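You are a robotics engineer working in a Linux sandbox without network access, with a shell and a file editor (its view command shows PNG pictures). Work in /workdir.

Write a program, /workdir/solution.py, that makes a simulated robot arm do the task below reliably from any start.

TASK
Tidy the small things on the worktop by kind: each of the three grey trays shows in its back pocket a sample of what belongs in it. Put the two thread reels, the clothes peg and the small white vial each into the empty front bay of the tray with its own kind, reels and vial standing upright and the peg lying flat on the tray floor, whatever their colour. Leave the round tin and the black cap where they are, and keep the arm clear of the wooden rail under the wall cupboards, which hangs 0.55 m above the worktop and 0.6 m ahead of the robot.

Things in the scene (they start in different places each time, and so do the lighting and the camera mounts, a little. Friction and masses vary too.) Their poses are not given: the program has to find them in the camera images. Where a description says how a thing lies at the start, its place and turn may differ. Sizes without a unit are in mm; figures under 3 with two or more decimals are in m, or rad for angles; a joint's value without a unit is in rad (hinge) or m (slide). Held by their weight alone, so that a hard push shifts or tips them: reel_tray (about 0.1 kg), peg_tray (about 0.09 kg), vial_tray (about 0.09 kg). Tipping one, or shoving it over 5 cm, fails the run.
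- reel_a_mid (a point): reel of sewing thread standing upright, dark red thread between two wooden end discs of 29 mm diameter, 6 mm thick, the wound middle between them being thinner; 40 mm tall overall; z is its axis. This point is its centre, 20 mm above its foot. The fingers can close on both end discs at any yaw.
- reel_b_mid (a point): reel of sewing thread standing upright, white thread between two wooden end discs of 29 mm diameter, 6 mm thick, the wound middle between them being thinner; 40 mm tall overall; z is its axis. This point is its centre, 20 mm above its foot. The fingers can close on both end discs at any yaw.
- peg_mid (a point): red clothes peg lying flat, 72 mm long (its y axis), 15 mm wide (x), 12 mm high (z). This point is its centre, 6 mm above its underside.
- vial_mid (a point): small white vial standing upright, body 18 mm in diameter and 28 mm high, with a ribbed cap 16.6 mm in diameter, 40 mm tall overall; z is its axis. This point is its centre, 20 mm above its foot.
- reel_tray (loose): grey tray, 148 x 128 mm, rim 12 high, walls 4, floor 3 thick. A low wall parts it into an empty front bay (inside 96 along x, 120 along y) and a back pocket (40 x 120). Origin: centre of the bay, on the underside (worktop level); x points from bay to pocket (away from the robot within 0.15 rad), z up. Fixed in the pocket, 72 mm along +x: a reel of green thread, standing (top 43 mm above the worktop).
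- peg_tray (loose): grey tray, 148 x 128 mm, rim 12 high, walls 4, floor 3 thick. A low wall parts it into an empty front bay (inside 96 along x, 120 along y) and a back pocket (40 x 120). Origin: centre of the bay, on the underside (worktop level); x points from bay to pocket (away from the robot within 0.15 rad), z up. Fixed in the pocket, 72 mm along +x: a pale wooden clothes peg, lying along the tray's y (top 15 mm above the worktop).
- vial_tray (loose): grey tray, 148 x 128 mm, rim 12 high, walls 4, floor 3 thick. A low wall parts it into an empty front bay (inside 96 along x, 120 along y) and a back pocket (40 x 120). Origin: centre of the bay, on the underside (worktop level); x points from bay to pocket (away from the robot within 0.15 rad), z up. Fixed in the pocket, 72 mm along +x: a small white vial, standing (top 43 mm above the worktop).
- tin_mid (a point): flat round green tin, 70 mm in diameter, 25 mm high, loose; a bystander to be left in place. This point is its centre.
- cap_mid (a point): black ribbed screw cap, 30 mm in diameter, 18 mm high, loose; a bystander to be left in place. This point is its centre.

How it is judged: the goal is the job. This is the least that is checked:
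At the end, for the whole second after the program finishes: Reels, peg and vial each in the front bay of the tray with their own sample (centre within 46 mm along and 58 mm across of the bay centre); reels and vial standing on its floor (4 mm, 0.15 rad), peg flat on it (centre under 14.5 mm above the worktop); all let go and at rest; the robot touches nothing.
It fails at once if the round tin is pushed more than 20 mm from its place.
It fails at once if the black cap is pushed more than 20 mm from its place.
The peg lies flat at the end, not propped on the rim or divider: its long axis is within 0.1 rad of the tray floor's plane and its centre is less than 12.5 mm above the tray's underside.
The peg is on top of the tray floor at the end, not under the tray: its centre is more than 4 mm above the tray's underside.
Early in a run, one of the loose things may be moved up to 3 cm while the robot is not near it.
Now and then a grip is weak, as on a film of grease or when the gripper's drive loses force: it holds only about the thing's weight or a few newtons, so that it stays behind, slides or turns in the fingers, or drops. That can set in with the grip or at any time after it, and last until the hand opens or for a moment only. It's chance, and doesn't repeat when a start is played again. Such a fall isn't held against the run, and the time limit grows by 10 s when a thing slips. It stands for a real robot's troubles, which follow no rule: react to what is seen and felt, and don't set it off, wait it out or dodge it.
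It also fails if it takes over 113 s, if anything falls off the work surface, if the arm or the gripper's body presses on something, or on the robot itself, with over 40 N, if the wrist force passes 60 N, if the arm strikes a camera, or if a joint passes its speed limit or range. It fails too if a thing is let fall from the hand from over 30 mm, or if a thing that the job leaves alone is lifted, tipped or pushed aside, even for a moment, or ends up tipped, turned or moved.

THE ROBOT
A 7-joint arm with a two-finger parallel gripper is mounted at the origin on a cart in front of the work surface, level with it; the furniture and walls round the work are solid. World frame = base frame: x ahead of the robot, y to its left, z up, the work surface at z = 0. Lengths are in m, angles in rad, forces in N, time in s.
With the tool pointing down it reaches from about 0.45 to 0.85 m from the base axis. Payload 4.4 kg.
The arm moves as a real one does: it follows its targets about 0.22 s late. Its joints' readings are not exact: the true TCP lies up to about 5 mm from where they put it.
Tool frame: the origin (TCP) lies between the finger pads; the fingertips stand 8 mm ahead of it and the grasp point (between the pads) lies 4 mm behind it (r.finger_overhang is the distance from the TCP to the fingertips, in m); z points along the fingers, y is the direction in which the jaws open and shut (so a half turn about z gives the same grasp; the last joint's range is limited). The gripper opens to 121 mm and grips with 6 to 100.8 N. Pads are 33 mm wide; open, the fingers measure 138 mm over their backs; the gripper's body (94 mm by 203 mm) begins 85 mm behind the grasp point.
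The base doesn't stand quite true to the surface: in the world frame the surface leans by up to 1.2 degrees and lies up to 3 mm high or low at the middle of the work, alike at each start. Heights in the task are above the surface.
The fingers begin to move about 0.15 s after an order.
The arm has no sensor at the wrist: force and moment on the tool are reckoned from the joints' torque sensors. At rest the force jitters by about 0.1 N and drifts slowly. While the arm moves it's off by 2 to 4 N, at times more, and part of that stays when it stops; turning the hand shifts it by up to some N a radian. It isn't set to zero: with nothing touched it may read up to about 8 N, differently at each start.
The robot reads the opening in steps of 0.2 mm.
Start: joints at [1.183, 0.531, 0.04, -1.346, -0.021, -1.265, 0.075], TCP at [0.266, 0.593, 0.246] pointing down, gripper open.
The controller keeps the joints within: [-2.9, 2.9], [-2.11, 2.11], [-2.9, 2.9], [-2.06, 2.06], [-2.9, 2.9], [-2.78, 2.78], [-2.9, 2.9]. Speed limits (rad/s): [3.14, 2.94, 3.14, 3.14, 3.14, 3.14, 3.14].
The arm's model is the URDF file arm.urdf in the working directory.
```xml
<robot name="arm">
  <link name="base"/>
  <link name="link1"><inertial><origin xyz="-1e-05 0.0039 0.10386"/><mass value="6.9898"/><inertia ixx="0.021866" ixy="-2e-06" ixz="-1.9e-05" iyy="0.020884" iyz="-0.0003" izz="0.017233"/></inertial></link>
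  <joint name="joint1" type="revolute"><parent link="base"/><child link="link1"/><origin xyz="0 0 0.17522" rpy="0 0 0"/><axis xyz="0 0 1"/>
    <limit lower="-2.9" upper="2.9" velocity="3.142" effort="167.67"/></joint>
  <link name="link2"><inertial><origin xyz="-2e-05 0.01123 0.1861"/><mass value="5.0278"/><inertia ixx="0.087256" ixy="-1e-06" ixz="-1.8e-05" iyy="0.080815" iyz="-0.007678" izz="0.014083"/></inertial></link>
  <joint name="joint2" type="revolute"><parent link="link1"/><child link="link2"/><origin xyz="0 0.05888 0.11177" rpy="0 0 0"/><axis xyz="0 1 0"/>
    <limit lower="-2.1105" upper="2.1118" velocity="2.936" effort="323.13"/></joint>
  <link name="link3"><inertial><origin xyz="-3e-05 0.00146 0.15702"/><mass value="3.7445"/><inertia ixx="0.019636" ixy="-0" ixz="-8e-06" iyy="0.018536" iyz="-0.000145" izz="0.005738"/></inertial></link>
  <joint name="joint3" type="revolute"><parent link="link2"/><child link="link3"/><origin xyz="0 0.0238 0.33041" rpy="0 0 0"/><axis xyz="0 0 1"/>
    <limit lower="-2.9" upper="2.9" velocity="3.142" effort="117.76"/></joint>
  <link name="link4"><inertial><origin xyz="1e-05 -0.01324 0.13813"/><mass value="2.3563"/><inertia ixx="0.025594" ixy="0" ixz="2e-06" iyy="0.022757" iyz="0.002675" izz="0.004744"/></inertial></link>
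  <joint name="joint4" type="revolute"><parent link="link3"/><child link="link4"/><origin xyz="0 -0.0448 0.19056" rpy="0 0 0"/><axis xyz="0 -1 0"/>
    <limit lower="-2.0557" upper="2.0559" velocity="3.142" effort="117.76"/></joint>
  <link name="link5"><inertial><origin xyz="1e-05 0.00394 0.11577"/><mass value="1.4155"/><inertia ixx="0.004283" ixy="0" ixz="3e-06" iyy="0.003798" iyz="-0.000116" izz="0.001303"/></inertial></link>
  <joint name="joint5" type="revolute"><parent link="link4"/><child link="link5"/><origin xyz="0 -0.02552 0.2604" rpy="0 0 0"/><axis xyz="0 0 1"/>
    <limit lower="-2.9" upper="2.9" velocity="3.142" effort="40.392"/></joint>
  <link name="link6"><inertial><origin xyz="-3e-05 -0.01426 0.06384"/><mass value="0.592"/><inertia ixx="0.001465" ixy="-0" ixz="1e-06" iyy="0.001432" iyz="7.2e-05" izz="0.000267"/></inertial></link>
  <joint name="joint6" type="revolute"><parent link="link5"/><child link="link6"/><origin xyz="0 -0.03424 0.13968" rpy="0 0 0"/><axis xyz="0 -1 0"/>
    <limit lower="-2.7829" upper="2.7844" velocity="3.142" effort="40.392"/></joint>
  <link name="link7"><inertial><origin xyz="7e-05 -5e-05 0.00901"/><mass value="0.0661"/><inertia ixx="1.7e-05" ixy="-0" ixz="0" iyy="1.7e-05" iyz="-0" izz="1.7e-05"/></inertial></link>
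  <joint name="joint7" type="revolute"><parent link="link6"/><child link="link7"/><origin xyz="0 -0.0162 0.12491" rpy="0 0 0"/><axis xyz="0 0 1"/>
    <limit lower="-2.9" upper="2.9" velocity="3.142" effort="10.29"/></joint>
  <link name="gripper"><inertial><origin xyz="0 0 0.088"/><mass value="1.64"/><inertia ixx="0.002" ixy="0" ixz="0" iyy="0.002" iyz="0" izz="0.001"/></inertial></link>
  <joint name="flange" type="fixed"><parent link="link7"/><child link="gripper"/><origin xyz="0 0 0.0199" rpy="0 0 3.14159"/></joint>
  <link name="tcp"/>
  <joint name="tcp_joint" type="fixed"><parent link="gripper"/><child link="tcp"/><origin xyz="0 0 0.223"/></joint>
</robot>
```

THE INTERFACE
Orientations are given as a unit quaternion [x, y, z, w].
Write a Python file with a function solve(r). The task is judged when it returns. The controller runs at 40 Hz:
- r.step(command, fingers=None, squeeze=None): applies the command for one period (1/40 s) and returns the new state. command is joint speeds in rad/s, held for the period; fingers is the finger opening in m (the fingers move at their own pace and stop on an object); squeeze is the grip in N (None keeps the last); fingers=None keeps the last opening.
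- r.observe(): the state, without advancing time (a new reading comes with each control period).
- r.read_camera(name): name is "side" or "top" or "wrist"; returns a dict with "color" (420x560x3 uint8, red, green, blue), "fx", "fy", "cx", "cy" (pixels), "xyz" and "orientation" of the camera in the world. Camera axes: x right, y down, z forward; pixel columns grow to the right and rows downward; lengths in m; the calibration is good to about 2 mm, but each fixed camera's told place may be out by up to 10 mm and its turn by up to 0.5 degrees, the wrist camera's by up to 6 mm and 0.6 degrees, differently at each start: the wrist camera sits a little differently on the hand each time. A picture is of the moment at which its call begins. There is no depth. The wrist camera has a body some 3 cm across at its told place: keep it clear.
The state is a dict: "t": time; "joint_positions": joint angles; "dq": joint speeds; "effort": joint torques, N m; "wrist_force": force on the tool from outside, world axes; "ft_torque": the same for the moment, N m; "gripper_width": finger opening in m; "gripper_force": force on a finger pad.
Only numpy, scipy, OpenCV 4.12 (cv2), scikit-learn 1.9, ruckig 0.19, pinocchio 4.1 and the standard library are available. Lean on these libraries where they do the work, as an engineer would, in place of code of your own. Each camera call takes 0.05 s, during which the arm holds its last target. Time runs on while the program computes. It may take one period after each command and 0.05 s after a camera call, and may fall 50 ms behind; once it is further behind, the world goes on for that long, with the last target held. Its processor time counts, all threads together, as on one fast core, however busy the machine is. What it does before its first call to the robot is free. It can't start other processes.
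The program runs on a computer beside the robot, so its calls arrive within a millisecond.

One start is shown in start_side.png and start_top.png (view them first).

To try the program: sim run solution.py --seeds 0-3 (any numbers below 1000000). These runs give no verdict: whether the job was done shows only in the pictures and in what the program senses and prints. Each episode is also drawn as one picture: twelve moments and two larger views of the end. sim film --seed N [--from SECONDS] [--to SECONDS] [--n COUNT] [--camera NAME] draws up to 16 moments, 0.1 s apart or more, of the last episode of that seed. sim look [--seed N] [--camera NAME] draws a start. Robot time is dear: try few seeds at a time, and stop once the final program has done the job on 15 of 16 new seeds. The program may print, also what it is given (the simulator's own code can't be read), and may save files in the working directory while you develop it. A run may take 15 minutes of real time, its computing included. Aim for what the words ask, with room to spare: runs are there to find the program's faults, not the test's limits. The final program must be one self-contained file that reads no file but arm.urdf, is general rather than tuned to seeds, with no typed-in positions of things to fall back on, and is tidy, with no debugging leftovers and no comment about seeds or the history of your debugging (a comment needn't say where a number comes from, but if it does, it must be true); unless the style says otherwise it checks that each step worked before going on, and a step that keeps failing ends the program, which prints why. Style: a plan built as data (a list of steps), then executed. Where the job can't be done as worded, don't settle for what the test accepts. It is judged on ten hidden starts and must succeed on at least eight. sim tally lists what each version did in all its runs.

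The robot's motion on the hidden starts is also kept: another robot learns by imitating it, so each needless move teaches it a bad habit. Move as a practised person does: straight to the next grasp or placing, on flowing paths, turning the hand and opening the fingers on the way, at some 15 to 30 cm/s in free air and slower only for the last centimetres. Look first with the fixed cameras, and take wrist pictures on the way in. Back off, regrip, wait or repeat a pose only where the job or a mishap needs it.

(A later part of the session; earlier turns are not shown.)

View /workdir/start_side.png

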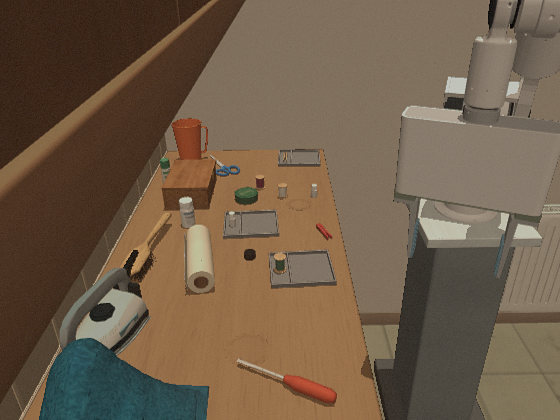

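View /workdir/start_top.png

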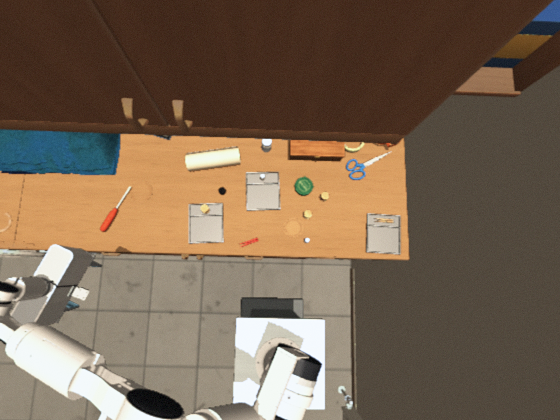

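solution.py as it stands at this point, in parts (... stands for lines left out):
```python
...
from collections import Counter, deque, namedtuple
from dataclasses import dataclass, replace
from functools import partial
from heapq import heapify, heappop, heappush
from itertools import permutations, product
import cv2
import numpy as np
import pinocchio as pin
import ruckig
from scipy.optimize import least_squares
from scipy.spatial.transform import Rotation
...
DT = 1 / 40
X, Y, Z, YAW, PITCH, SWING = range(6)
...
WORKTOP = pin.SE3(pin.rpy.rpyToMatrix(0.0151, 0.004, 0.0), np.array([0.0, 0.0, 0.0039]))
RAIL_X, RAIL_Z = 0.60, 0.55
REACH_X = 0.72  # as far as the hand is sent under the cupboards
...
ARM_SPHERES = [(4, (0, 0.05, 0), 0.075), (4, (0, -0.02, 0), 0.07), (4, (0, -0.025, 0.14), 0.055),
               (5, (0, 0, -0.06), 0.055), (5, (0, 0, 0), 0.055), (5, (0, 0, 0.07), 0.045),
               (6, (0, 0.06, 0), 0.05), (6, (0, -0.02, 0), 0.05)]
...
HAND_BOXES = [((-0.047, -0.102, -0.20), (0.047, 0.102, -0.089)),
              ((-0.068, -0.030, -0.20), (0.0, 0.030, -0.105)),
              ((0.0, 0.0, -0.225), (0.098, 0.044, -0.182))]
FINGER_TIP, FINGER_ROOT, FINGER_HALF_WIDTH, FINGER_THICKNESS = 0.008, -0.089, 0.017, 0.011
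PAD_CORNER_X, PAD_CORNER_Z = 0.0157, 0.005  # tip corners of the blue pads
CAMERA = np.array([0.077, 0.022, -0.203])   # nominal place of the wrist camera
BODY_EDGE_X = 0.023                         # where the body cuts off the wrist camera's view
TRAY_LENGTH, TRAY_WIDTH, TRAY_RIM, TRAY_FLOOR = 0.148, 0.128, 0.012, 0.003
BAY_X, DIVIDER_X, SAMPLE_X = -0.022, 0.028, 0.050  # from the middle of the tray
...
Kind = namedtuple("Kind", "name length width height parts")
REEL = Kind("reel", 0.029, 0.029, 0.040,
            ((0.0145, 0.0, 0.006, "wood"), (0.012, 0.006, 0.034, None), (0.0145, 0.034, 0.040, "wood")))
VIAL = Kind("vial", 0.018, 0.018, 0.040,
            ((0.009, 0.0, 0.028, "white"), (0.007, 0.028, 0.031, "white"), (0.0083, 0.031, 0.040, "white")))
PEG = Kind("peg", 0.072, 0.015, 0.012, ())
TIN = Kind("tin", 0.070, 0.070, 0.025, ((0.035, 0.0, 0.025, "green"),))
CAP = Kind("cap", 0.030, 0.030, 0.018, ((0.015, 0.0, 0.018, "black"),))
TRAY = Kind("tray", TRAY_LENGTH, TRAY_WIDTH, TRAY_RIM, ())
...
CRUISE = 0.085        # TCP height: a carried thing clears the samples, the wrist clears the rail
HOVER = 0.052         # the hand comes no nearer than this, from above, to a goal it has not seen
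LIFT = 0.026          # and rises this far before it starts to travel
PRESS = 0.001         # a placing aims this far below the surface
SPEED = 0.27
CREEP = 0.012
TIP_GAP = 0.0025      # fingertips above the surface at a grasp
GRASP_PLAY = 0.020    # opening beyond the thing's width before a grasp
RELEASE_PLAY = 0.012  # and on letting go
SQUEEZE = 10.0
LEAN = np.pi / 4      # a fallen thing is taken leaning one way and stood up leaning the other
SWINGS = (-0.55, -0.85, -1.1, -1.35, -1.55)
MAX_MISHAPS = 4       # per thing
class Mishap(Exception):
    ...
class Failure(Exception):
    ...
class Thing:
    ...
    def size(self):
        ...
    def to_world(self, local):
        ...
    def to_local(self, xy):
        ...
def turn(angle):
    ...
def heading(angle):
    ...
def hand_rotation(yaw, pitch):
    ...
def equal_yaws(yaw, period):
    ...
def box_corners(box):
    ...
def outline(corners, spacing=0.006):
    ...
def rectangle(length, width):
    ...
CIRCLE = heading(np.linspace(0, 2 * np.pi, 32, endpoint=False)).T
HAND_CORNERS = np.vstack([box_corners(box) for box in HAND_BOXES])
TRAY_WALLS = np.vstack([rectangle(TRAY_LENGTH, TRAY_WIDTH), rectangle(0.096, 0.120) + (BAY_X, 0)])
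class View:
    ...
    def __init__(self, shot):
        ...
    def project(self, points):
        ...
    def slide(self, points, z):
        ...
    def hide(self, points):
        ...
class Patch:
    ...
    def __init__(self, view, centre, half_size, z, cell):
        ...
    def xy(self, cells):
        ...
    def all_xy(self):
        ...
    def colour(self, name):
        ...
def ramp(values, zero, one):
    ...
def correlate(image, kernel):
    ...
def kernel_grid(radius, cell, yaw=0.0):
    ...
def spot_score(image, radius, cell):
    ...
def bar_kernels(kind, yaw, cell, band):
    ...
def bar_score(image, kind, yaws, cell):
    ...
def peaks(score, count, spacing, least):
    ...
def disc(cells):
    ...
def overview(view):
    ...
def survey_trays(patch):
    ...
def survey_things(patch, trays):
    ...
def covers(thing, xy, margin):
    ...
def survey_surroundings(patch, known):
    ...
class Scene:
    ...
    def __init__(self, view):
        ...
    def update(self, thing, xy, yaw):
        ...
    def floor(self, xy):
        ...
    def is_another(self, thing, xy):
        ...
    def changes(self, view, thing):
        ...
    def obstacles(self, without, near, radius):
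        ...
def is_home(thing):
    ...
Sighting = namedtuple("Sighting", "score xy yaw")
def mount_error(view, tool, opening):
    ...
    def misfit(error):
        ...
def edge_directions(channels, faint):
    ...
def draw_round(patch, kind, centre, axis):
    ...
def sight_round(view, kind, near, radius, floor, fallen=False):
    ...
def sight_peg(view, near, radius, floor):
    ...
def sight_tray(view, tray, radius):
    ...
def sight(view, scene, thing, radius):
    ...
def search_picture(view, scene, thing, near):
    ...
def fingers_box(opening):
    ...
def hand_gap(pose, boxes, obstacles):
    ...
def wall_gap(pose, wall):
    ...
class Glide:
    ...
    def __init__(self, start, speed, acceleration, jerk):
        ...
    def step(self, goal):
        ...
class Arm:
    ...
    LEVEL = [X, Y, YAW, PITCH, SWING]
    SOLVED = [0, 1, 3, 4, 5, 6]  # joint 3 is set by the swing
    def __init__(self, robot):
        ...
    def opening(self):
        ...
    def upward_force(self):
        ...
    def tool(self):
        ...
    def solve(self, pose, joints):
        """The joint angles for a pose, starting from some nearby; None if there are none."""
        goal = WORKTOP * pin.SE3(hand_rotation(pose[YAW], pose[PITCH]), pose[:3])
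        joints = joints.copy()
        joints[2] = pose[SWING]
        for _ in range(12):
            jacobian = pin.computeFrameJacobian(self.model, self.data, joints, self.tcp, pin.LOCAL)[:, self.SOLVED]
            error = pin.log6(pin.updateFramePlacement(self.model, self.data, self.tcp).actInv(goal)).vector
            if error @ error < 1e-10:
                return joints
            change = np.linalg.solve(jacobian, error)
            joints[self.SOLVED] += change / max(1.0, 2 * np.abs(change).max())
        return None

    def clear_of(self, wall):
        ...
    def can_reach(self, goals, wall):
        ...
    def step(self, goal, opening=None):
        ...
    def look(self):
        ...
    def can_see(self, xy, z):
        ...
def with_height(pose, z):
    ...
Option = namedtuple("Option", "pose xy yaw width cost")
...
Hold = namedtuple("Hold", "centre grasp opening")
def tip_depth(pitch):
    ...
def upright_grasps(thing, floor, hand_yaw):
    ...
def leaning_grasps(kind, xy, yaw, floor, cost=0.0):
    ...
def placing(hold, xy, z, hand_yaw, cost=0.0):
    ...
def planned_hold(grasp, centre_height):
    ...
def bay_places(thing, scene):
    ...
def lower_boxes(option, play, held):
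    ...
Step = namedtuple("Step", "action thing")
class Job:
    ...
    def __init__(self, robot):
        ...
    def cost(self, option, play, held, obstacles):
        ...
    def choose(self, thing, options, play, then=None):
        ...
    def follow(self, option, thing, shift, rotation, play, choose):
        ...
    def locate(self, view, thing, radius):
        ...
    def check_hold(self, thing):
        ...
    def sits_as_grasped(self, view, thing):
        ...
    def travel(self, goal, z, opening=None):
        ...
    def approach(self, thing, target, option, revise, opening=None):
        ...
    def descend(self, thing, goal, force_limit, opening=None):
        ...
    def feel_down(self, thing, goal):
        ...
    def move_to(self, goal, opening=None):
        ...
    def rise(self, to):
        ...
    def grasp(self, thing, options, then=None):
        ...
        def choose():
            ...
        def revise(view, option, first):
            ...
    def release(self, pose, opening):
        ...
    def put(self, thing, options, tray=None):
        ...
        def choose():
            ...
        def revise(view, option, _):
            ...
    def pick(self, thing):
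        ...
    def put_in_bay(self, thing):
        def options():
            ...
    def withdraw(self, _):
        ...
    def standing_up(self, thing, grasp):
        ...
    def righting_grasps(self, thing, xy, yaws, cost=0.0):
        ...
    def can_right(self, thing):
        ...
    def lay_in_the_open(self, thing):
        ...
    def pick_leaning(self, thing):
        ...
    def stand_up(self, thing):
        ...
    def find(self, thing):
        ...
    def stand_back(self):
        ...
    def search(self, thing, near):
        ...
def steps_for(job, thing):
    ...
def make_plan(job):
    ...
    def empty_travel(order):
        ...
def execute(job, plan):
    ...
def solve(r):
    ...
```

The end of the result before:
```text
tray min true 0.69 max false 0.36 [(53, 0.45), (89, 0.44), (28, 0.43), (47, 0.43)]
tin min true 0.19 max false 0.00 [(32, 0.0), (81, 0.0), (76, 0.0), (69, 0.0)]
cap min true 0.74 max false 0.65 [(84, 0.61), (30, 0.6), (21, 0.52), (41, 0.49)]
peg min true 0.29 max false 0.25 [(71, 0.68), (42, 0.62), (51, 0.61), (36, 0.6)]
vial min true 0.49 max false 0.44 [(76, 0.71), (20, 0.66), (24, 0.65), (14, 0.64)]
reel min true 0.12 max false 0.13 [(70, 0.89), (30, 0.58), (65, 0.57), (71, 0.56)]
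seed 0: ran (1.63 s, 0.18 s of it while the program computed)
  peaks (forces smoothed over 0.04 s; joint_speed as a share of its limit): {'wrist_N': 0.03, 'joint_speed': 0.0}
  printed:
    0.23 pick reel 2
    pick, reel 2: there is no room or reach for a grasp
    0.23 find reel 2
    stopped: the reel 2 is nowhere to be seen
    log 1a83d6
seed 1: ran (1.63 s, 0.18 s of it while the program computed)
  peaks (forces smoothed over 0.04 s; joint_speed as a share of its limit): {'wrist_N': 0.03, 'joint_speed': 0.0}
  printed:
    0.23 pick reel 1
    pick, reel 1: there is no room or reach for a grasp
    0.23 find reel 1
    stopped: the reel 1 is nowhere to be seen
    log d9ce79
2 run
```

```bash
cd /workdir; cat > dev/mock.py <<'E'
import sys,pickle,time;sys.path.insert(0,'.')
import solution as S;from solution import *
D=pickle.load(open('data/c_d9ce79.pkl','rb'))
class Mock:
    def __init__(s,seed):
        s.q=D['s']['joint_positions'].copy();s.tq=[s.q.copy()]*4;s.t=0;s.w=.12112;s.f=.12112;s.dq=np.zeros(7);s.job=None;s.log=[];s.last=time.process_time();s.gaps=[]
        s.top=dict(D['top'],color=cv2.imread(f'looks/top_{seed}.png')[...,::-1].copy(),xyz=[.345,.055,1.355],orientation=[-.70,.71,-.05,.056]);s.stop=0
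    def observe(s):return dict(t=s.t,joint_positions=s.q.copy(),dq=s.dq,wrist_force=np.zeros(3),gripper_width=s.w,gripper_force=10*(s.f==0 and s.w<=s.stop))
    def read_camera(s,n):return s.top if n=='top' else D['wrist']
    def step(s,c,fingers=None,squeeze=None):
        s.gaps.append(time.process_time()-s.last)
        s.tq.append(s.tq[-1]+c/40);s.dq=(s.tq.pop(0)-s.q)*.2*40;s.q=s.q+s.dq/40;s.t+=.025
        if fingers is not None:
            if fingers==0 and s.f>0:s.stop=s.f-GRASP_PLAY
            s.f=fingers
        s.w+=np.clip((s.f or s.stop)-s.w,-.004,.004);s.log.append(np.abs(c).max());s.last=time.process_time()
        if s.t>110:raise Failure('time')
        return s.observe()
S.sight=lambda v,sc,t,r:Sighting(1,t.xy,t.yaw)
Job.sits_as_grasped=lambda *a:True
if __name__=='__main__':
  for seed in range(int(sys.argv[1]),int(sys.argv[2])):
    m=Mock(seed);j=Job(m);out=[];od=Job.descend
    def de(self,thing,goal,*a):
        w=thing.kind.width+(RELEASE_PLAY if self.hold else GRASP_PLAY)
        out.append((goal[YAW],goal[SWING],hand_gap(goal,[fingers_box(w)],self.scene.obstacles(thing,goal[:2],.1)),wall_gap(goal,self.scene.wall),goal[Z]));return od(self,thing,goal,*a)
    Job.descend=de
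    try:execute(j,make_plan(j))
    except Failure as e:print(e)
    Job.descend=od;o=np.array(out or [[0]*5])
    print(seed,'t %.1f dq %.1f cpu %.0f gap %.0f wall %.0f'%(m.t,max(m.log),max(m.gaps[1:])*1000,o[:,2].min()*1000,o[:,3].min()*1000),o[:,0].round(1),o[:,1])
E
python3 - <<'E'
import sys;sys.path.insert(0,'dev')
from mock import *
j=Job(Mock(10));a=j.arm;print(a.pose,j.scene.wall)
g=np.array([.5,.2,.085,1.1,0,-.85]);q=a.joints
for p in np.linspace(with_height(a.pose,.085),g,5):
    q=a.solve(p,q);print(q,a.clear_of(j.scene.wall),wall_gap(p,j.scene.wall),a.data.oMi[4].translation)
E
```

```text
[0.26490163 0.59635516 0.23395097 1.14910349 0.         0.04037536] -0.45168014576053533
None True 0.9634034647712335 [0.06532028 0.26039747 0.73507157]
Traceback (most recent call last):
  File "<stdin>", line 6, in <module>
  File "/workdir/solution.py", line 637, in solve
    joints = joints.copy()
             ^^^^^^^^^^^
AttributeError: 'NoneType' object has no attribute 'copy'
```

```bash
cd /workdir; python3 - <<'E'
s=open('solution.py').read()
s=s.replace('''            jacobian = pin.computeFrameJacobian(self.model, self.data, joints, self.tcp, pin.LOCAL)[:, self.SOLVED]
            error = pin.log6(pin.updateFramePlacement(self.model, self.data, self.tcp).actInv(goal)).vector
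            if error @ error < 1e-10:
                return joints
''','''            pin.framesForwardKinematics(self.model, self.data, joints)
            error = pin.log6(self.data.oMf[self.tcp].actInv(goal)).vector
            if error @ error < 1e-10:
                return joints
            jacobian = pin.computeFrameJacobian(self.model, self.data, joints, self.tcp, pin.LOCAL)[:, self.SOLVED]
''')
open('solution.py','w').write(s)
E
python3 dev/mock.py 10 90
```

```text
10 t 23.1 dq 1.7 cpu 4 gap 8 wall 32 [1.4 1.4 0.  0.  0.  1.3 1.3 1.3] [-0.55 -0.55 -0.55 -0.55 -1.35 -1.35 -1.35 -1.35]
pick, vial: there is no room or reach for a grasp
the vial is nowhere to be seen
11 t 6.9 dq 1.2 cpu 2900 gap 0 wall 0 [0] [0]
pick, peg: there is no room or reach for a grasp
the peg is nowhere to be seen
12 t 16.7 dq 0.9 cpu 32 gap 5 wall 25 [1.1 1.4 1.4 1.4] [-0.55 -0.55 -0.55 -0.55]
13 t 20.7 dq 1.7 cpu 5 gap 14 wall 69 [2.3 2.3 2.3 1.5 1.5 1.5 1.5 1.5] [-0.55 -0.55 -0.55 -0.55 -0.55 -0.55 -0.55 -0.55]
14 t 21.2 dq 1.2 cpu 5 gap 11 wall 62 [1.  1.  1.  1.6 1.6 1.6 1.6 1.6] [-1.55 -1.55 -1.55 -1.55 -1.55 -1.55 -1.55 -1.55]
15 t 20.8 dq 0.8 cpu 4 gap 10 wall 200 [1.1 1.4 1.2 1.2 1.2 1.2 1.2 1.2] [-0.55 -0.55 -1.35 -1.35 -1.35 -1.35 -1.35 -1.35]
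16 t 21.8 dq 1.1 cpu 5 gap 11 wall 98 [0.4 1.4 1.2 1.2 1.2 1.5 1.5 1.5] [-0.55 -0.55 -0.55 -1.35 -1.35 -0.85 -0.85 -0.85]
17 t 25.6 dq 1.7 cpu 7 gap 11 wall 48 [0.6 1.4 2.1 1.8 1.8 1.8 1.8 1.6] [-1.35 -1.35 -1.35 -0.55 -0.55 -0.55 -0.55 -0.55]
18 t 22.4 dq 1.3 cpu 4 gap 9 wall 32 [ 1.1  1.1  1.1  1.4 -0.7 -0.2 -0.2 -1.5] [-0.55 -0.55 -0.55 -0.55 -0.55 -0.55 -0.55 -0.55]
19 t 22.5 dq 1.3 cpu 6 gap 9 wall 46 [1.9 1.7 1.7 1.7 1.7 1.7 1.7 1.7] [-0.55 -0.55 -0.55 -0.55 -0.55 -0.55 -0.55 -0.55]
20 t 22.4 dq 1.4 cpu 4 gap 13 wall 39 [1.1 1.1 0.2 1.2 1.2 1.5 1.5 1.5] [-1.35 -1.35 -1.35 -1.35 -1.35 -1.35 -1.35 -1.35]
21 t 22.7 dq 1.1 cpu 4 gap 8 wall 48 [ 1.1  1.4  1.7  1.4  1.4  1.4 -0.3 -0.3] [-0.55 -0.55 -0.55 -0.55 -0.55 -0.55 -0.55 -0.55]
22 t 22.0 dq 1.6 cpu 4 gap 9 wall 86 [1.1 1.4 1.4 1.4 1.4 1.4 0.3 0.3] [-0.55 -0.55 -0.55 -0.55 -0.55 -0.55 -0.55 -0.55]
23 t 24.8 dq 1.7 cpu 4 gap 15 wall 49 [1.1 1.4 1.4 1.4 0.3 0.3 0.3 1.4] [-1.1  -1.1  -1.1  -0.85 -0.85 -0.85 -0.85 -0.85]
24 t 22.2 dq 0.9 cpu 5 gap 10 wall 89 [-0.9 -0.9 -0.9 -0.9 -0.9 -1.4 -1.4 -1.4] [-0.85 -0.85 -1.55 -1.55 -1.55 -1.55 -1.55 -1.55]
pick, reel 1: there is no room or reach for a grasp
the reel 1 is nowhere to be seen
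25 t 7.0 dq 1.1 cpu 2907 gap 0 wall 0 [0] [0]
26 t 22.9 dq 1.0 cpu 5 gap 11 wall 103 [0.7 0.7 0.7 1.5 1.5 1.5 1.5 1.5] [-0.55 -0.55 -0.55 -0.55 -1.35 -1.35 -0.85 -0.85]
27 t 23.0 dq 1.2 cpu 4 gap 10 wall 85 [1.1 1.1 1.1 1.4 1.  1.  1.  1.3] [-1.55 -1.55 -1.55 -1.55 -1.55 -1.55 -1.55 -1.55]
28 t 20.4 dq 1.2 cpu 4 gap 8 wall 87 [ 0.9  0.9  0.9  1.4 -0.9 -0.9 -0.9 -1.7] [-0.55 -0.55 -0.55 -0.55 -0.55 -0.55 -0.55 -0.55]
29 t 22.0 dq 0.9 cpu 4 gap 13 wall 54 [1.1 1.4 1.2 1.2 1.2 1.2 1.2 1.5] [-0.55 -0.55 -0.55 -0.55 -0.55 -0.55 -1.55 -1.55]
30 t 22.9 dq 0.8 cpu 4 gap 9 wall 113 [1.1 1.4 1.4 1.4 1.4 1.4 0.  0. ] [-0.55 -0.55 -0.55 -0.55 -0.55 -0.55 -0.55 -0.55]
31 t 25.8 dq 1.6 cpu 28 gap 5 wall 30 [ 1.1  1.4 -0.3 -0.3 -0.3  1.5 -1.1 -1.1] [-0.55 -0.55 -0.55 -0.55 -0.55 -0.55 -1.55 -1.55]
32 t 20.9 dq 1.1 cpu 4 gap 13 wall 63 [ 1.1  1.4 -0.9 -0.9 -0.9 -0.9 -0.9 -1.7] [-0.55 -0.55 -0.55 -0.55 -0.55 -0.55 -0.85 -0.85]
33 t 22.2 dq 0.8 cpu 4 gap 9 wall 37 [ 0.2  0.2  0.2 -0.1 -0.1 -0.1 -0.1 -0.1] [-0.85 -0.85 -0.85 -0.85 -0.85 -0.85 -0.85 -0.85]
34 t 24.9 dq 1.0 cpu 5 gap 9 wall 109 [1.1 1.1 1.1 1.7 1.  1.  0.8 1.6] [-1.1  -1.1  -1.1  -1.1  -1.1  -1.1  -1.35 -1.35]
35 t 21.4 dq 1.5 cpu 5 gap 6 wall 21 [1.1 1.1 1.1 1.7 1.7 1.7 0.3 0.3] [-0.55 -0.55 -0.55 -0.55 -0.55 -0.55 -0.55 -0.55]
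36 t 23.0 dq 1.1 cpu 4 gap 11 wall 38 [ 0.4  1.1  1.1  1.4  1.4  1.4 -0.5 -0.5] [-1.1 -1.1 -1.1 -1.1 -1.1 -1.1 -1.1 -1.1]
37 t 21.4 dq 0.8 cpu 5 gap 11 wall 53 [0.9 0.9 2.1 2.1 2.1 1.6 1.6 1.6] [-0.85 -0.85 -0.55 -0.55 -0.55 -0.55 -0.55 -0.55]
38 t 21.7 dq 0.8 cpu 5 gap 11 wall 95 [0.7 0.7 0.7 1.5 1.5 1.5 1.5 1.5] [-0.85 -0.85 -0.85 -0.85 -0.85 -0.85 -0.85 -0.85]
39 t 20.9 dq 0.9 cpu 4 gap 11 wall 109 [1.1 1.4 1.4 1.4 1.4 1.4 1.  1. ] [-0.55 -0.85 -0.85 -0.85 -1.55 -1.55 -1.55 -1.55]
40 t 20.7 dq 1.2 cpu 4 gap 13 wall 186 [1.1 1.4 1.4 1.4 1.4 1.4 0.9 0.9] [-0.85 -0.85 -1.35 -1.35 -1.35 -1.1  -1.1  -1.1 ]
41 t 22.0 dq 1.0 cpu 5 gap 6 wall 24 [1.1 1.7 1.7 1.7 1.7 1.7 1.6 1.6] [-0.55 -0.55 -0.55 -0.55 -0.55 -0.55 -1.1  -1.1 ]
42 t 24.6 dq 1.1 cpu 4 gap 16 wall 100 [1.6 1.6 1.6 1.6 1.6 1.6 1.6 1.6] [-0.55 -0.55 -0.55 -0.55 -0.55 -0.55 -0.55 -0.55]
43 t 21.2 dq 1.5 cpu 4 gap 15 wall 35 [1.1 1.7 1.7 1.7 1.7 1.4 0.9 0.9] [-0.55 -0.55 -0.55 -0.55 -1.35 -1.35 -1.35 -1.35]
44 t 21.5 dq 1.3 cpu 5 gap 11 wall 40 [1.1 1.7 1.7 1.7 1.7 1.7 1.4 1.4] [-0.55 -0.55 -0.55 -0.55 -0.55 -0.55 -0.55 -0.55]
45 t 23.6 dq 0.8 cpu 5 gap 5 wall 35 [0.7 0.7 1.  1.5 1.5 1.7 1.7 1.7] [-0.85 -0.85 -0.85 -0.85 -0.85 -0.55 -0.55 -1.35]
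46 t 23.3 dq 1.3 cpu 7 gap 12 wall 81 [2.1 1.8 1.6 1.6 1.6 1.6 1.6 1.6] [-0.55 -1.35 -1.35 -1.35 -1.35 -1.1  -0.85 -0.85]
47 t 22.1 dq 0.9 cpu 4 gap 14 wall 40 [1.1 1.4 0.7 1.2 1.2 1.5 1.5 1.5] [-0.55 -0.55 -0.55 -0.55 -0.55 -0.55 -0.55 -0.55]
48 t 26.2 dq 1.1 cpu 8 gap 15 wall 42 [1.1 1.7 1.9 1.7 1.7 1.7 1.7 1.7] [-1.35 -1.35 -1.35 -0.55 -0.55 -0.55 -0.55 -0.55]
49 t 22.5 dq 1.0 cpu 6 gap 10 wall 40 [ 0.1  0.1  0.1  1.4  1.4  1.4 -0.3 -0.3] [-0.55 -0.55 -0.55 -0.55 -0.55 -0.55 -0.55 -0.55]
50 t 20.8 dq 1.5 cpu 5 gap 12 wall 106 [0.9 0.9 0.9 1.7 1.7 1.7 1.7 1.7] [-0.55 -0.55 -0.55 -0.55 -0.55 -0.55 -0.85 -0.85]
51 t 20.8 dq 1.0 cpu 5 gap 8 wall 96 [ 1.1  1.1  0.2  0.2 -0.3 -0.1 -0.1 -0.1] [-0.85 -0.85 -1.35 -1.35 -1.35 -1.35 -1.35 -1.35]
52 t 23.3 dq 1.7 cpu 14 gap 13 wall 107 [2.3 1.7 1.7 1.5 1.5 1.5 1.5 1.5] [-0.55 -0.55 -0.55 -0.55 -0.55 -0.55 -0.55 -0.55]
53 t 25.0 dq 1.0 cpu 4 gap 11 wall 31 [1.4 1.4 1.4 1.7 0.3 1.4 1.4 1.7] [-0.85 -0.85 -0.85 -0.85 -0.85 -0.85 -0.85 -0.85]
54 t 21.4 dq 1.7 cpu 4 gap 10 wall 67 [1.1 1.4 1.4 1.4 1.4 1.4 0.2 0.2] [-0.55 -0.55 -0.55 -0.55 -0.55 -0.55 -0.55 -0.55]
55 t 21.9 dq 1.4 cpu 4 gap 9 wall 76 [1.1 1.4 1.4 1.4 1.4 1.4 0.7 0.7] [-0.55 -0.55 -0.55 -0.85 -0.85 -0.85 -0.85 -0.85]
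56 t 19.5 dq 0.9 cpu 4 gap 9 wall 94 [-0.2 -0.2 -0.2  0.1  0.1  0.1  0.1  0.1] [-0.55 -0.55 -0.55 -0.55 -0.55 -0.55 -1.35 -1.35]
57 t 20.6 dq 1.2 cpu 5 gap 10 wall 47 [ 1.1  1.4 -0.9 -0.9 -0.9 -0.9 -0.9 -1.7] [-0.55 -0.55 -1.55 -1.55 -1.55 -1.55 -1.55 -1.55]
58 t 23.5 dq 1.6 cpu 4 gap 15 wall 36 [2.3 2.3 2.  1.7 1.7 1.5 1.5 1.5] [-0.55 -1.1  -0.55 -0.55 -0.55 -0.55 -0.55 -0.55]
59 t 20.7 dq 1.2 cpu 4 gap 9 wall 39 [1.7 1.7 1.7 1.7 2.  1.7 1.7 1.7] [-0.55 -0.55 -0.55 -0.55 -0.55 -0.55 -0.55 -0.55]
60 t 20.2 dq 1.0 cpu 4 gap 8 wall 34 [0.6 0.6 0.6 0.1 0.1 0.1 0.2 0.2] [-0.55 -0.55 -0.55 -0.55 -0.55 -0.55 -0.55 -0.55]
61 t 20.8 dq 1.7 cpu 5 gap 13 wall 142 [0.5 0.5 0.5 1.6 1.6 1.6 1.6 1.6] [-0.55 -0.55 -0.55 -0.55 -1.55 -0.85 -0.85 -0.85]
62 t 21.3 dq 1.7 cpu 4 gap 13 wall 31 [1.1 1.4 1.4 1.4 1.4 1.4 0.7 0.7] [-0.85 -0.85 -0.85 -0.85 -0.85 -0.85 -0.85 -0.85]
63 t 24.3 dq 1.0 cpu 4 gap 10 wall 64 [1.1 1.1 1.1 1.4 1.4 1.4 1.  1. ] [-0.55 -0.55 -0.55 -0.55 -1.55 -1.55 -1.55 -1.55]
64 t 22.9 dq 0.9 cpu 4 gap 13 wall 39 [1.1 1.4 1.2 1.2 1.2 1.5 1.5 1.5] [-0.55 -0.55 -0.55 -0.55 -0.55 -0.55 -1.55 -1.55]
65 t 23.0 dq 1.3 cpu 4 gap 9 wall 79 [ 0.6  1.4  1.4  1.4  1.4  1.4 -0.2 -0.2] [-0.55 -0.55 -0.55 -1.1  -1.1  -1.1  -1.1  -1.1 ]
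66 t 22.2 dq 1.5 cpu 3 gap 9 wall 32 [1.1 1.4 1.4 1.4 1.4 1.4 0.2 0.2] [-0.55 -0.55 -1.35 -1.35 -1.35 -1.1  -1.1  -1.1 ]
67 t 21.7 dq 1.1 cpu 4 gap 13 wall 31 [ 1.1  1.4 -0.3 -0.1 -0.1  1.5  1.5  1.5] [-0.55 -0.55 -0.55 -0.55 -0.55 -0.55 -0.55 -0.55]
68 t 20.5 dq 1.0 cpu 3 gap 10 wall 54 [1.1 1.1 1.1 1.4 1.4 1.4 1.4 1.4] [-1.1 -1.1 -1.1 -1.1 -1.1 -1.1 -1.1 -1.1]
pick, vial: there is no room or reach for a grasp
the vial is nowhere to be seen
69 t 6.7 dq 1.1 cpu 2661 gap 0 wall 0 [0] [0]
70 t 22.6 dq 1.7 cpu 8 gap 10 wall 38 [1.7 1.7 1.7 1.7 0.  0.8 0.8 1.6] [-0.55 -0.55 -0.55 -0.55 -1.55 -1.55 -1.55 -1.55]
pick, reel 1: there is no room or reach for a grasp
the reel 1 is nowhere to be seen
71 t 22.7 dq 1.0 cpu 2571 gap 13 wall 159 [1.6 1.6 1.6 1.6 1.6 1.6] [-0.55 -0.55 -0.55 -0.55 -0.55 -0.55]
72 t 21.4 dq 0.9 cpu 4 gap 11 wall 33 [ 1.1  1.4  0.  -0.  -0.  -0.  -0.   1.3] [-0.55 -0.55 -0.55 -0.55 -0.55 -0.55 -0.55 -0.55]
pick, reel 1: there is no room or reach for a grasp
the reel 1 is nowhere to be seen
73 t 13.2 dq 1.0 cpu 2654 gap 15 wall 84 [1.1 1.7] [-0.55 -0.55]
74 t 20.7 dq 1.0 cpu 3 gap 13 wall 193 [1.1 1.1 1.6 1.6 1.6 1.6 1.6 1.6] [-0.85 -0.85 -0.85 -0.85 -0.85 -0.85 -0.85 -0.85]
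Traceback (most recent call last):
  File "/workdir/dev/mock.py", line 28, in <module>
    try:execute(j,make_plan(j))
        ~~~~~~~^^^^^^^^^^^^^^^^
  File "/workdir/solution.py", line 1163, in execute
    action(job, thing)
    ~~~~~~^^^^^^^^^^^^
  File "/workdir/solution.py", line 1051, in put_in_bay
    self.put(thing, options, thing.home)
    ~~~~~~~~^^^^^^^^^^^^^^^^^^^^^^^^^^^^
  File "/workdir/solution.py", line 1019, in put
    option = self.approach(thing, tray, option, revise)
  File "/workdir/solution.py", line 900, in approach
    self.travel(option.pose, option.pose[Z] + (0.0 if sightings else HOVER), opening)
    ~~~~~~~~~~~^^^^^^^^^^^^^^^^^^^^^^^^^^^^^^^^^^^^^^^^^^^^^^^^^^^^^^^^^^^^^^^^^^^^^^
  File "/workdir/solution.py", line 886, in travel
    arm.step(with_height(arm.pose, CRUISE))
    ~~~~~~~~^^^^^^^^^^^^^^^^^^^^^^^^^^^^^^^
  File "/workdir/solution.py", line 681, in step
    self.pose[self.LEVEL] = self.level.step(self.level_goal)
                            ~~~~~~~~~~~~~~~^^^^^^^^^^^^^^^^^
  File "/workdir/solution.py", line 594, in step
    self.generator.update(self.state, self.next)
    ~~~~~~~~~~~~~~~~~~~~~^^^^^^^^^^^^^^^^^^^^^^^
ruckig.RuckigError: 
[ruckig] error in step 2 in dof: 2 for t sync: 0.000000 input: 
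inp.synchronization = Synchronization.Phase
inp.current_position = [0.4450000000000001, -0.09300000000000008, 0.5235987755982993, 0, -0.55]
inp.current_velocity = [3.469446951953614e-17, -2.081668171172169e-17, 2.220446049250313e-16, 0, 1.387778780781446e-17]
inp.current_acceleration = [0, 0, 0, 0, 0]
inp.target_position = [0.4450000000000001, -0.09300000000000008, 0.5235987755982993, 0, -0.55]
inp.target_velocity = [0, 0, 0, 0, 0]
inp.target_acceleration = [0, 0, 0, 0, 0]
inp.max_velocity = [0.1909188309203678, 0.1909188309203678, 1.3, 0.7, 0.9]
inp.max_acceleration = [0.7, 0.7, 3.5, 1.5, 2]
inp.max_jerk = [4, 4, 20, 8, 10]
inp.max_position = [inf, inf, inf, inf, inf]
inp.min_position = [-inf, -inf, -inf, -inf, -inf]
```

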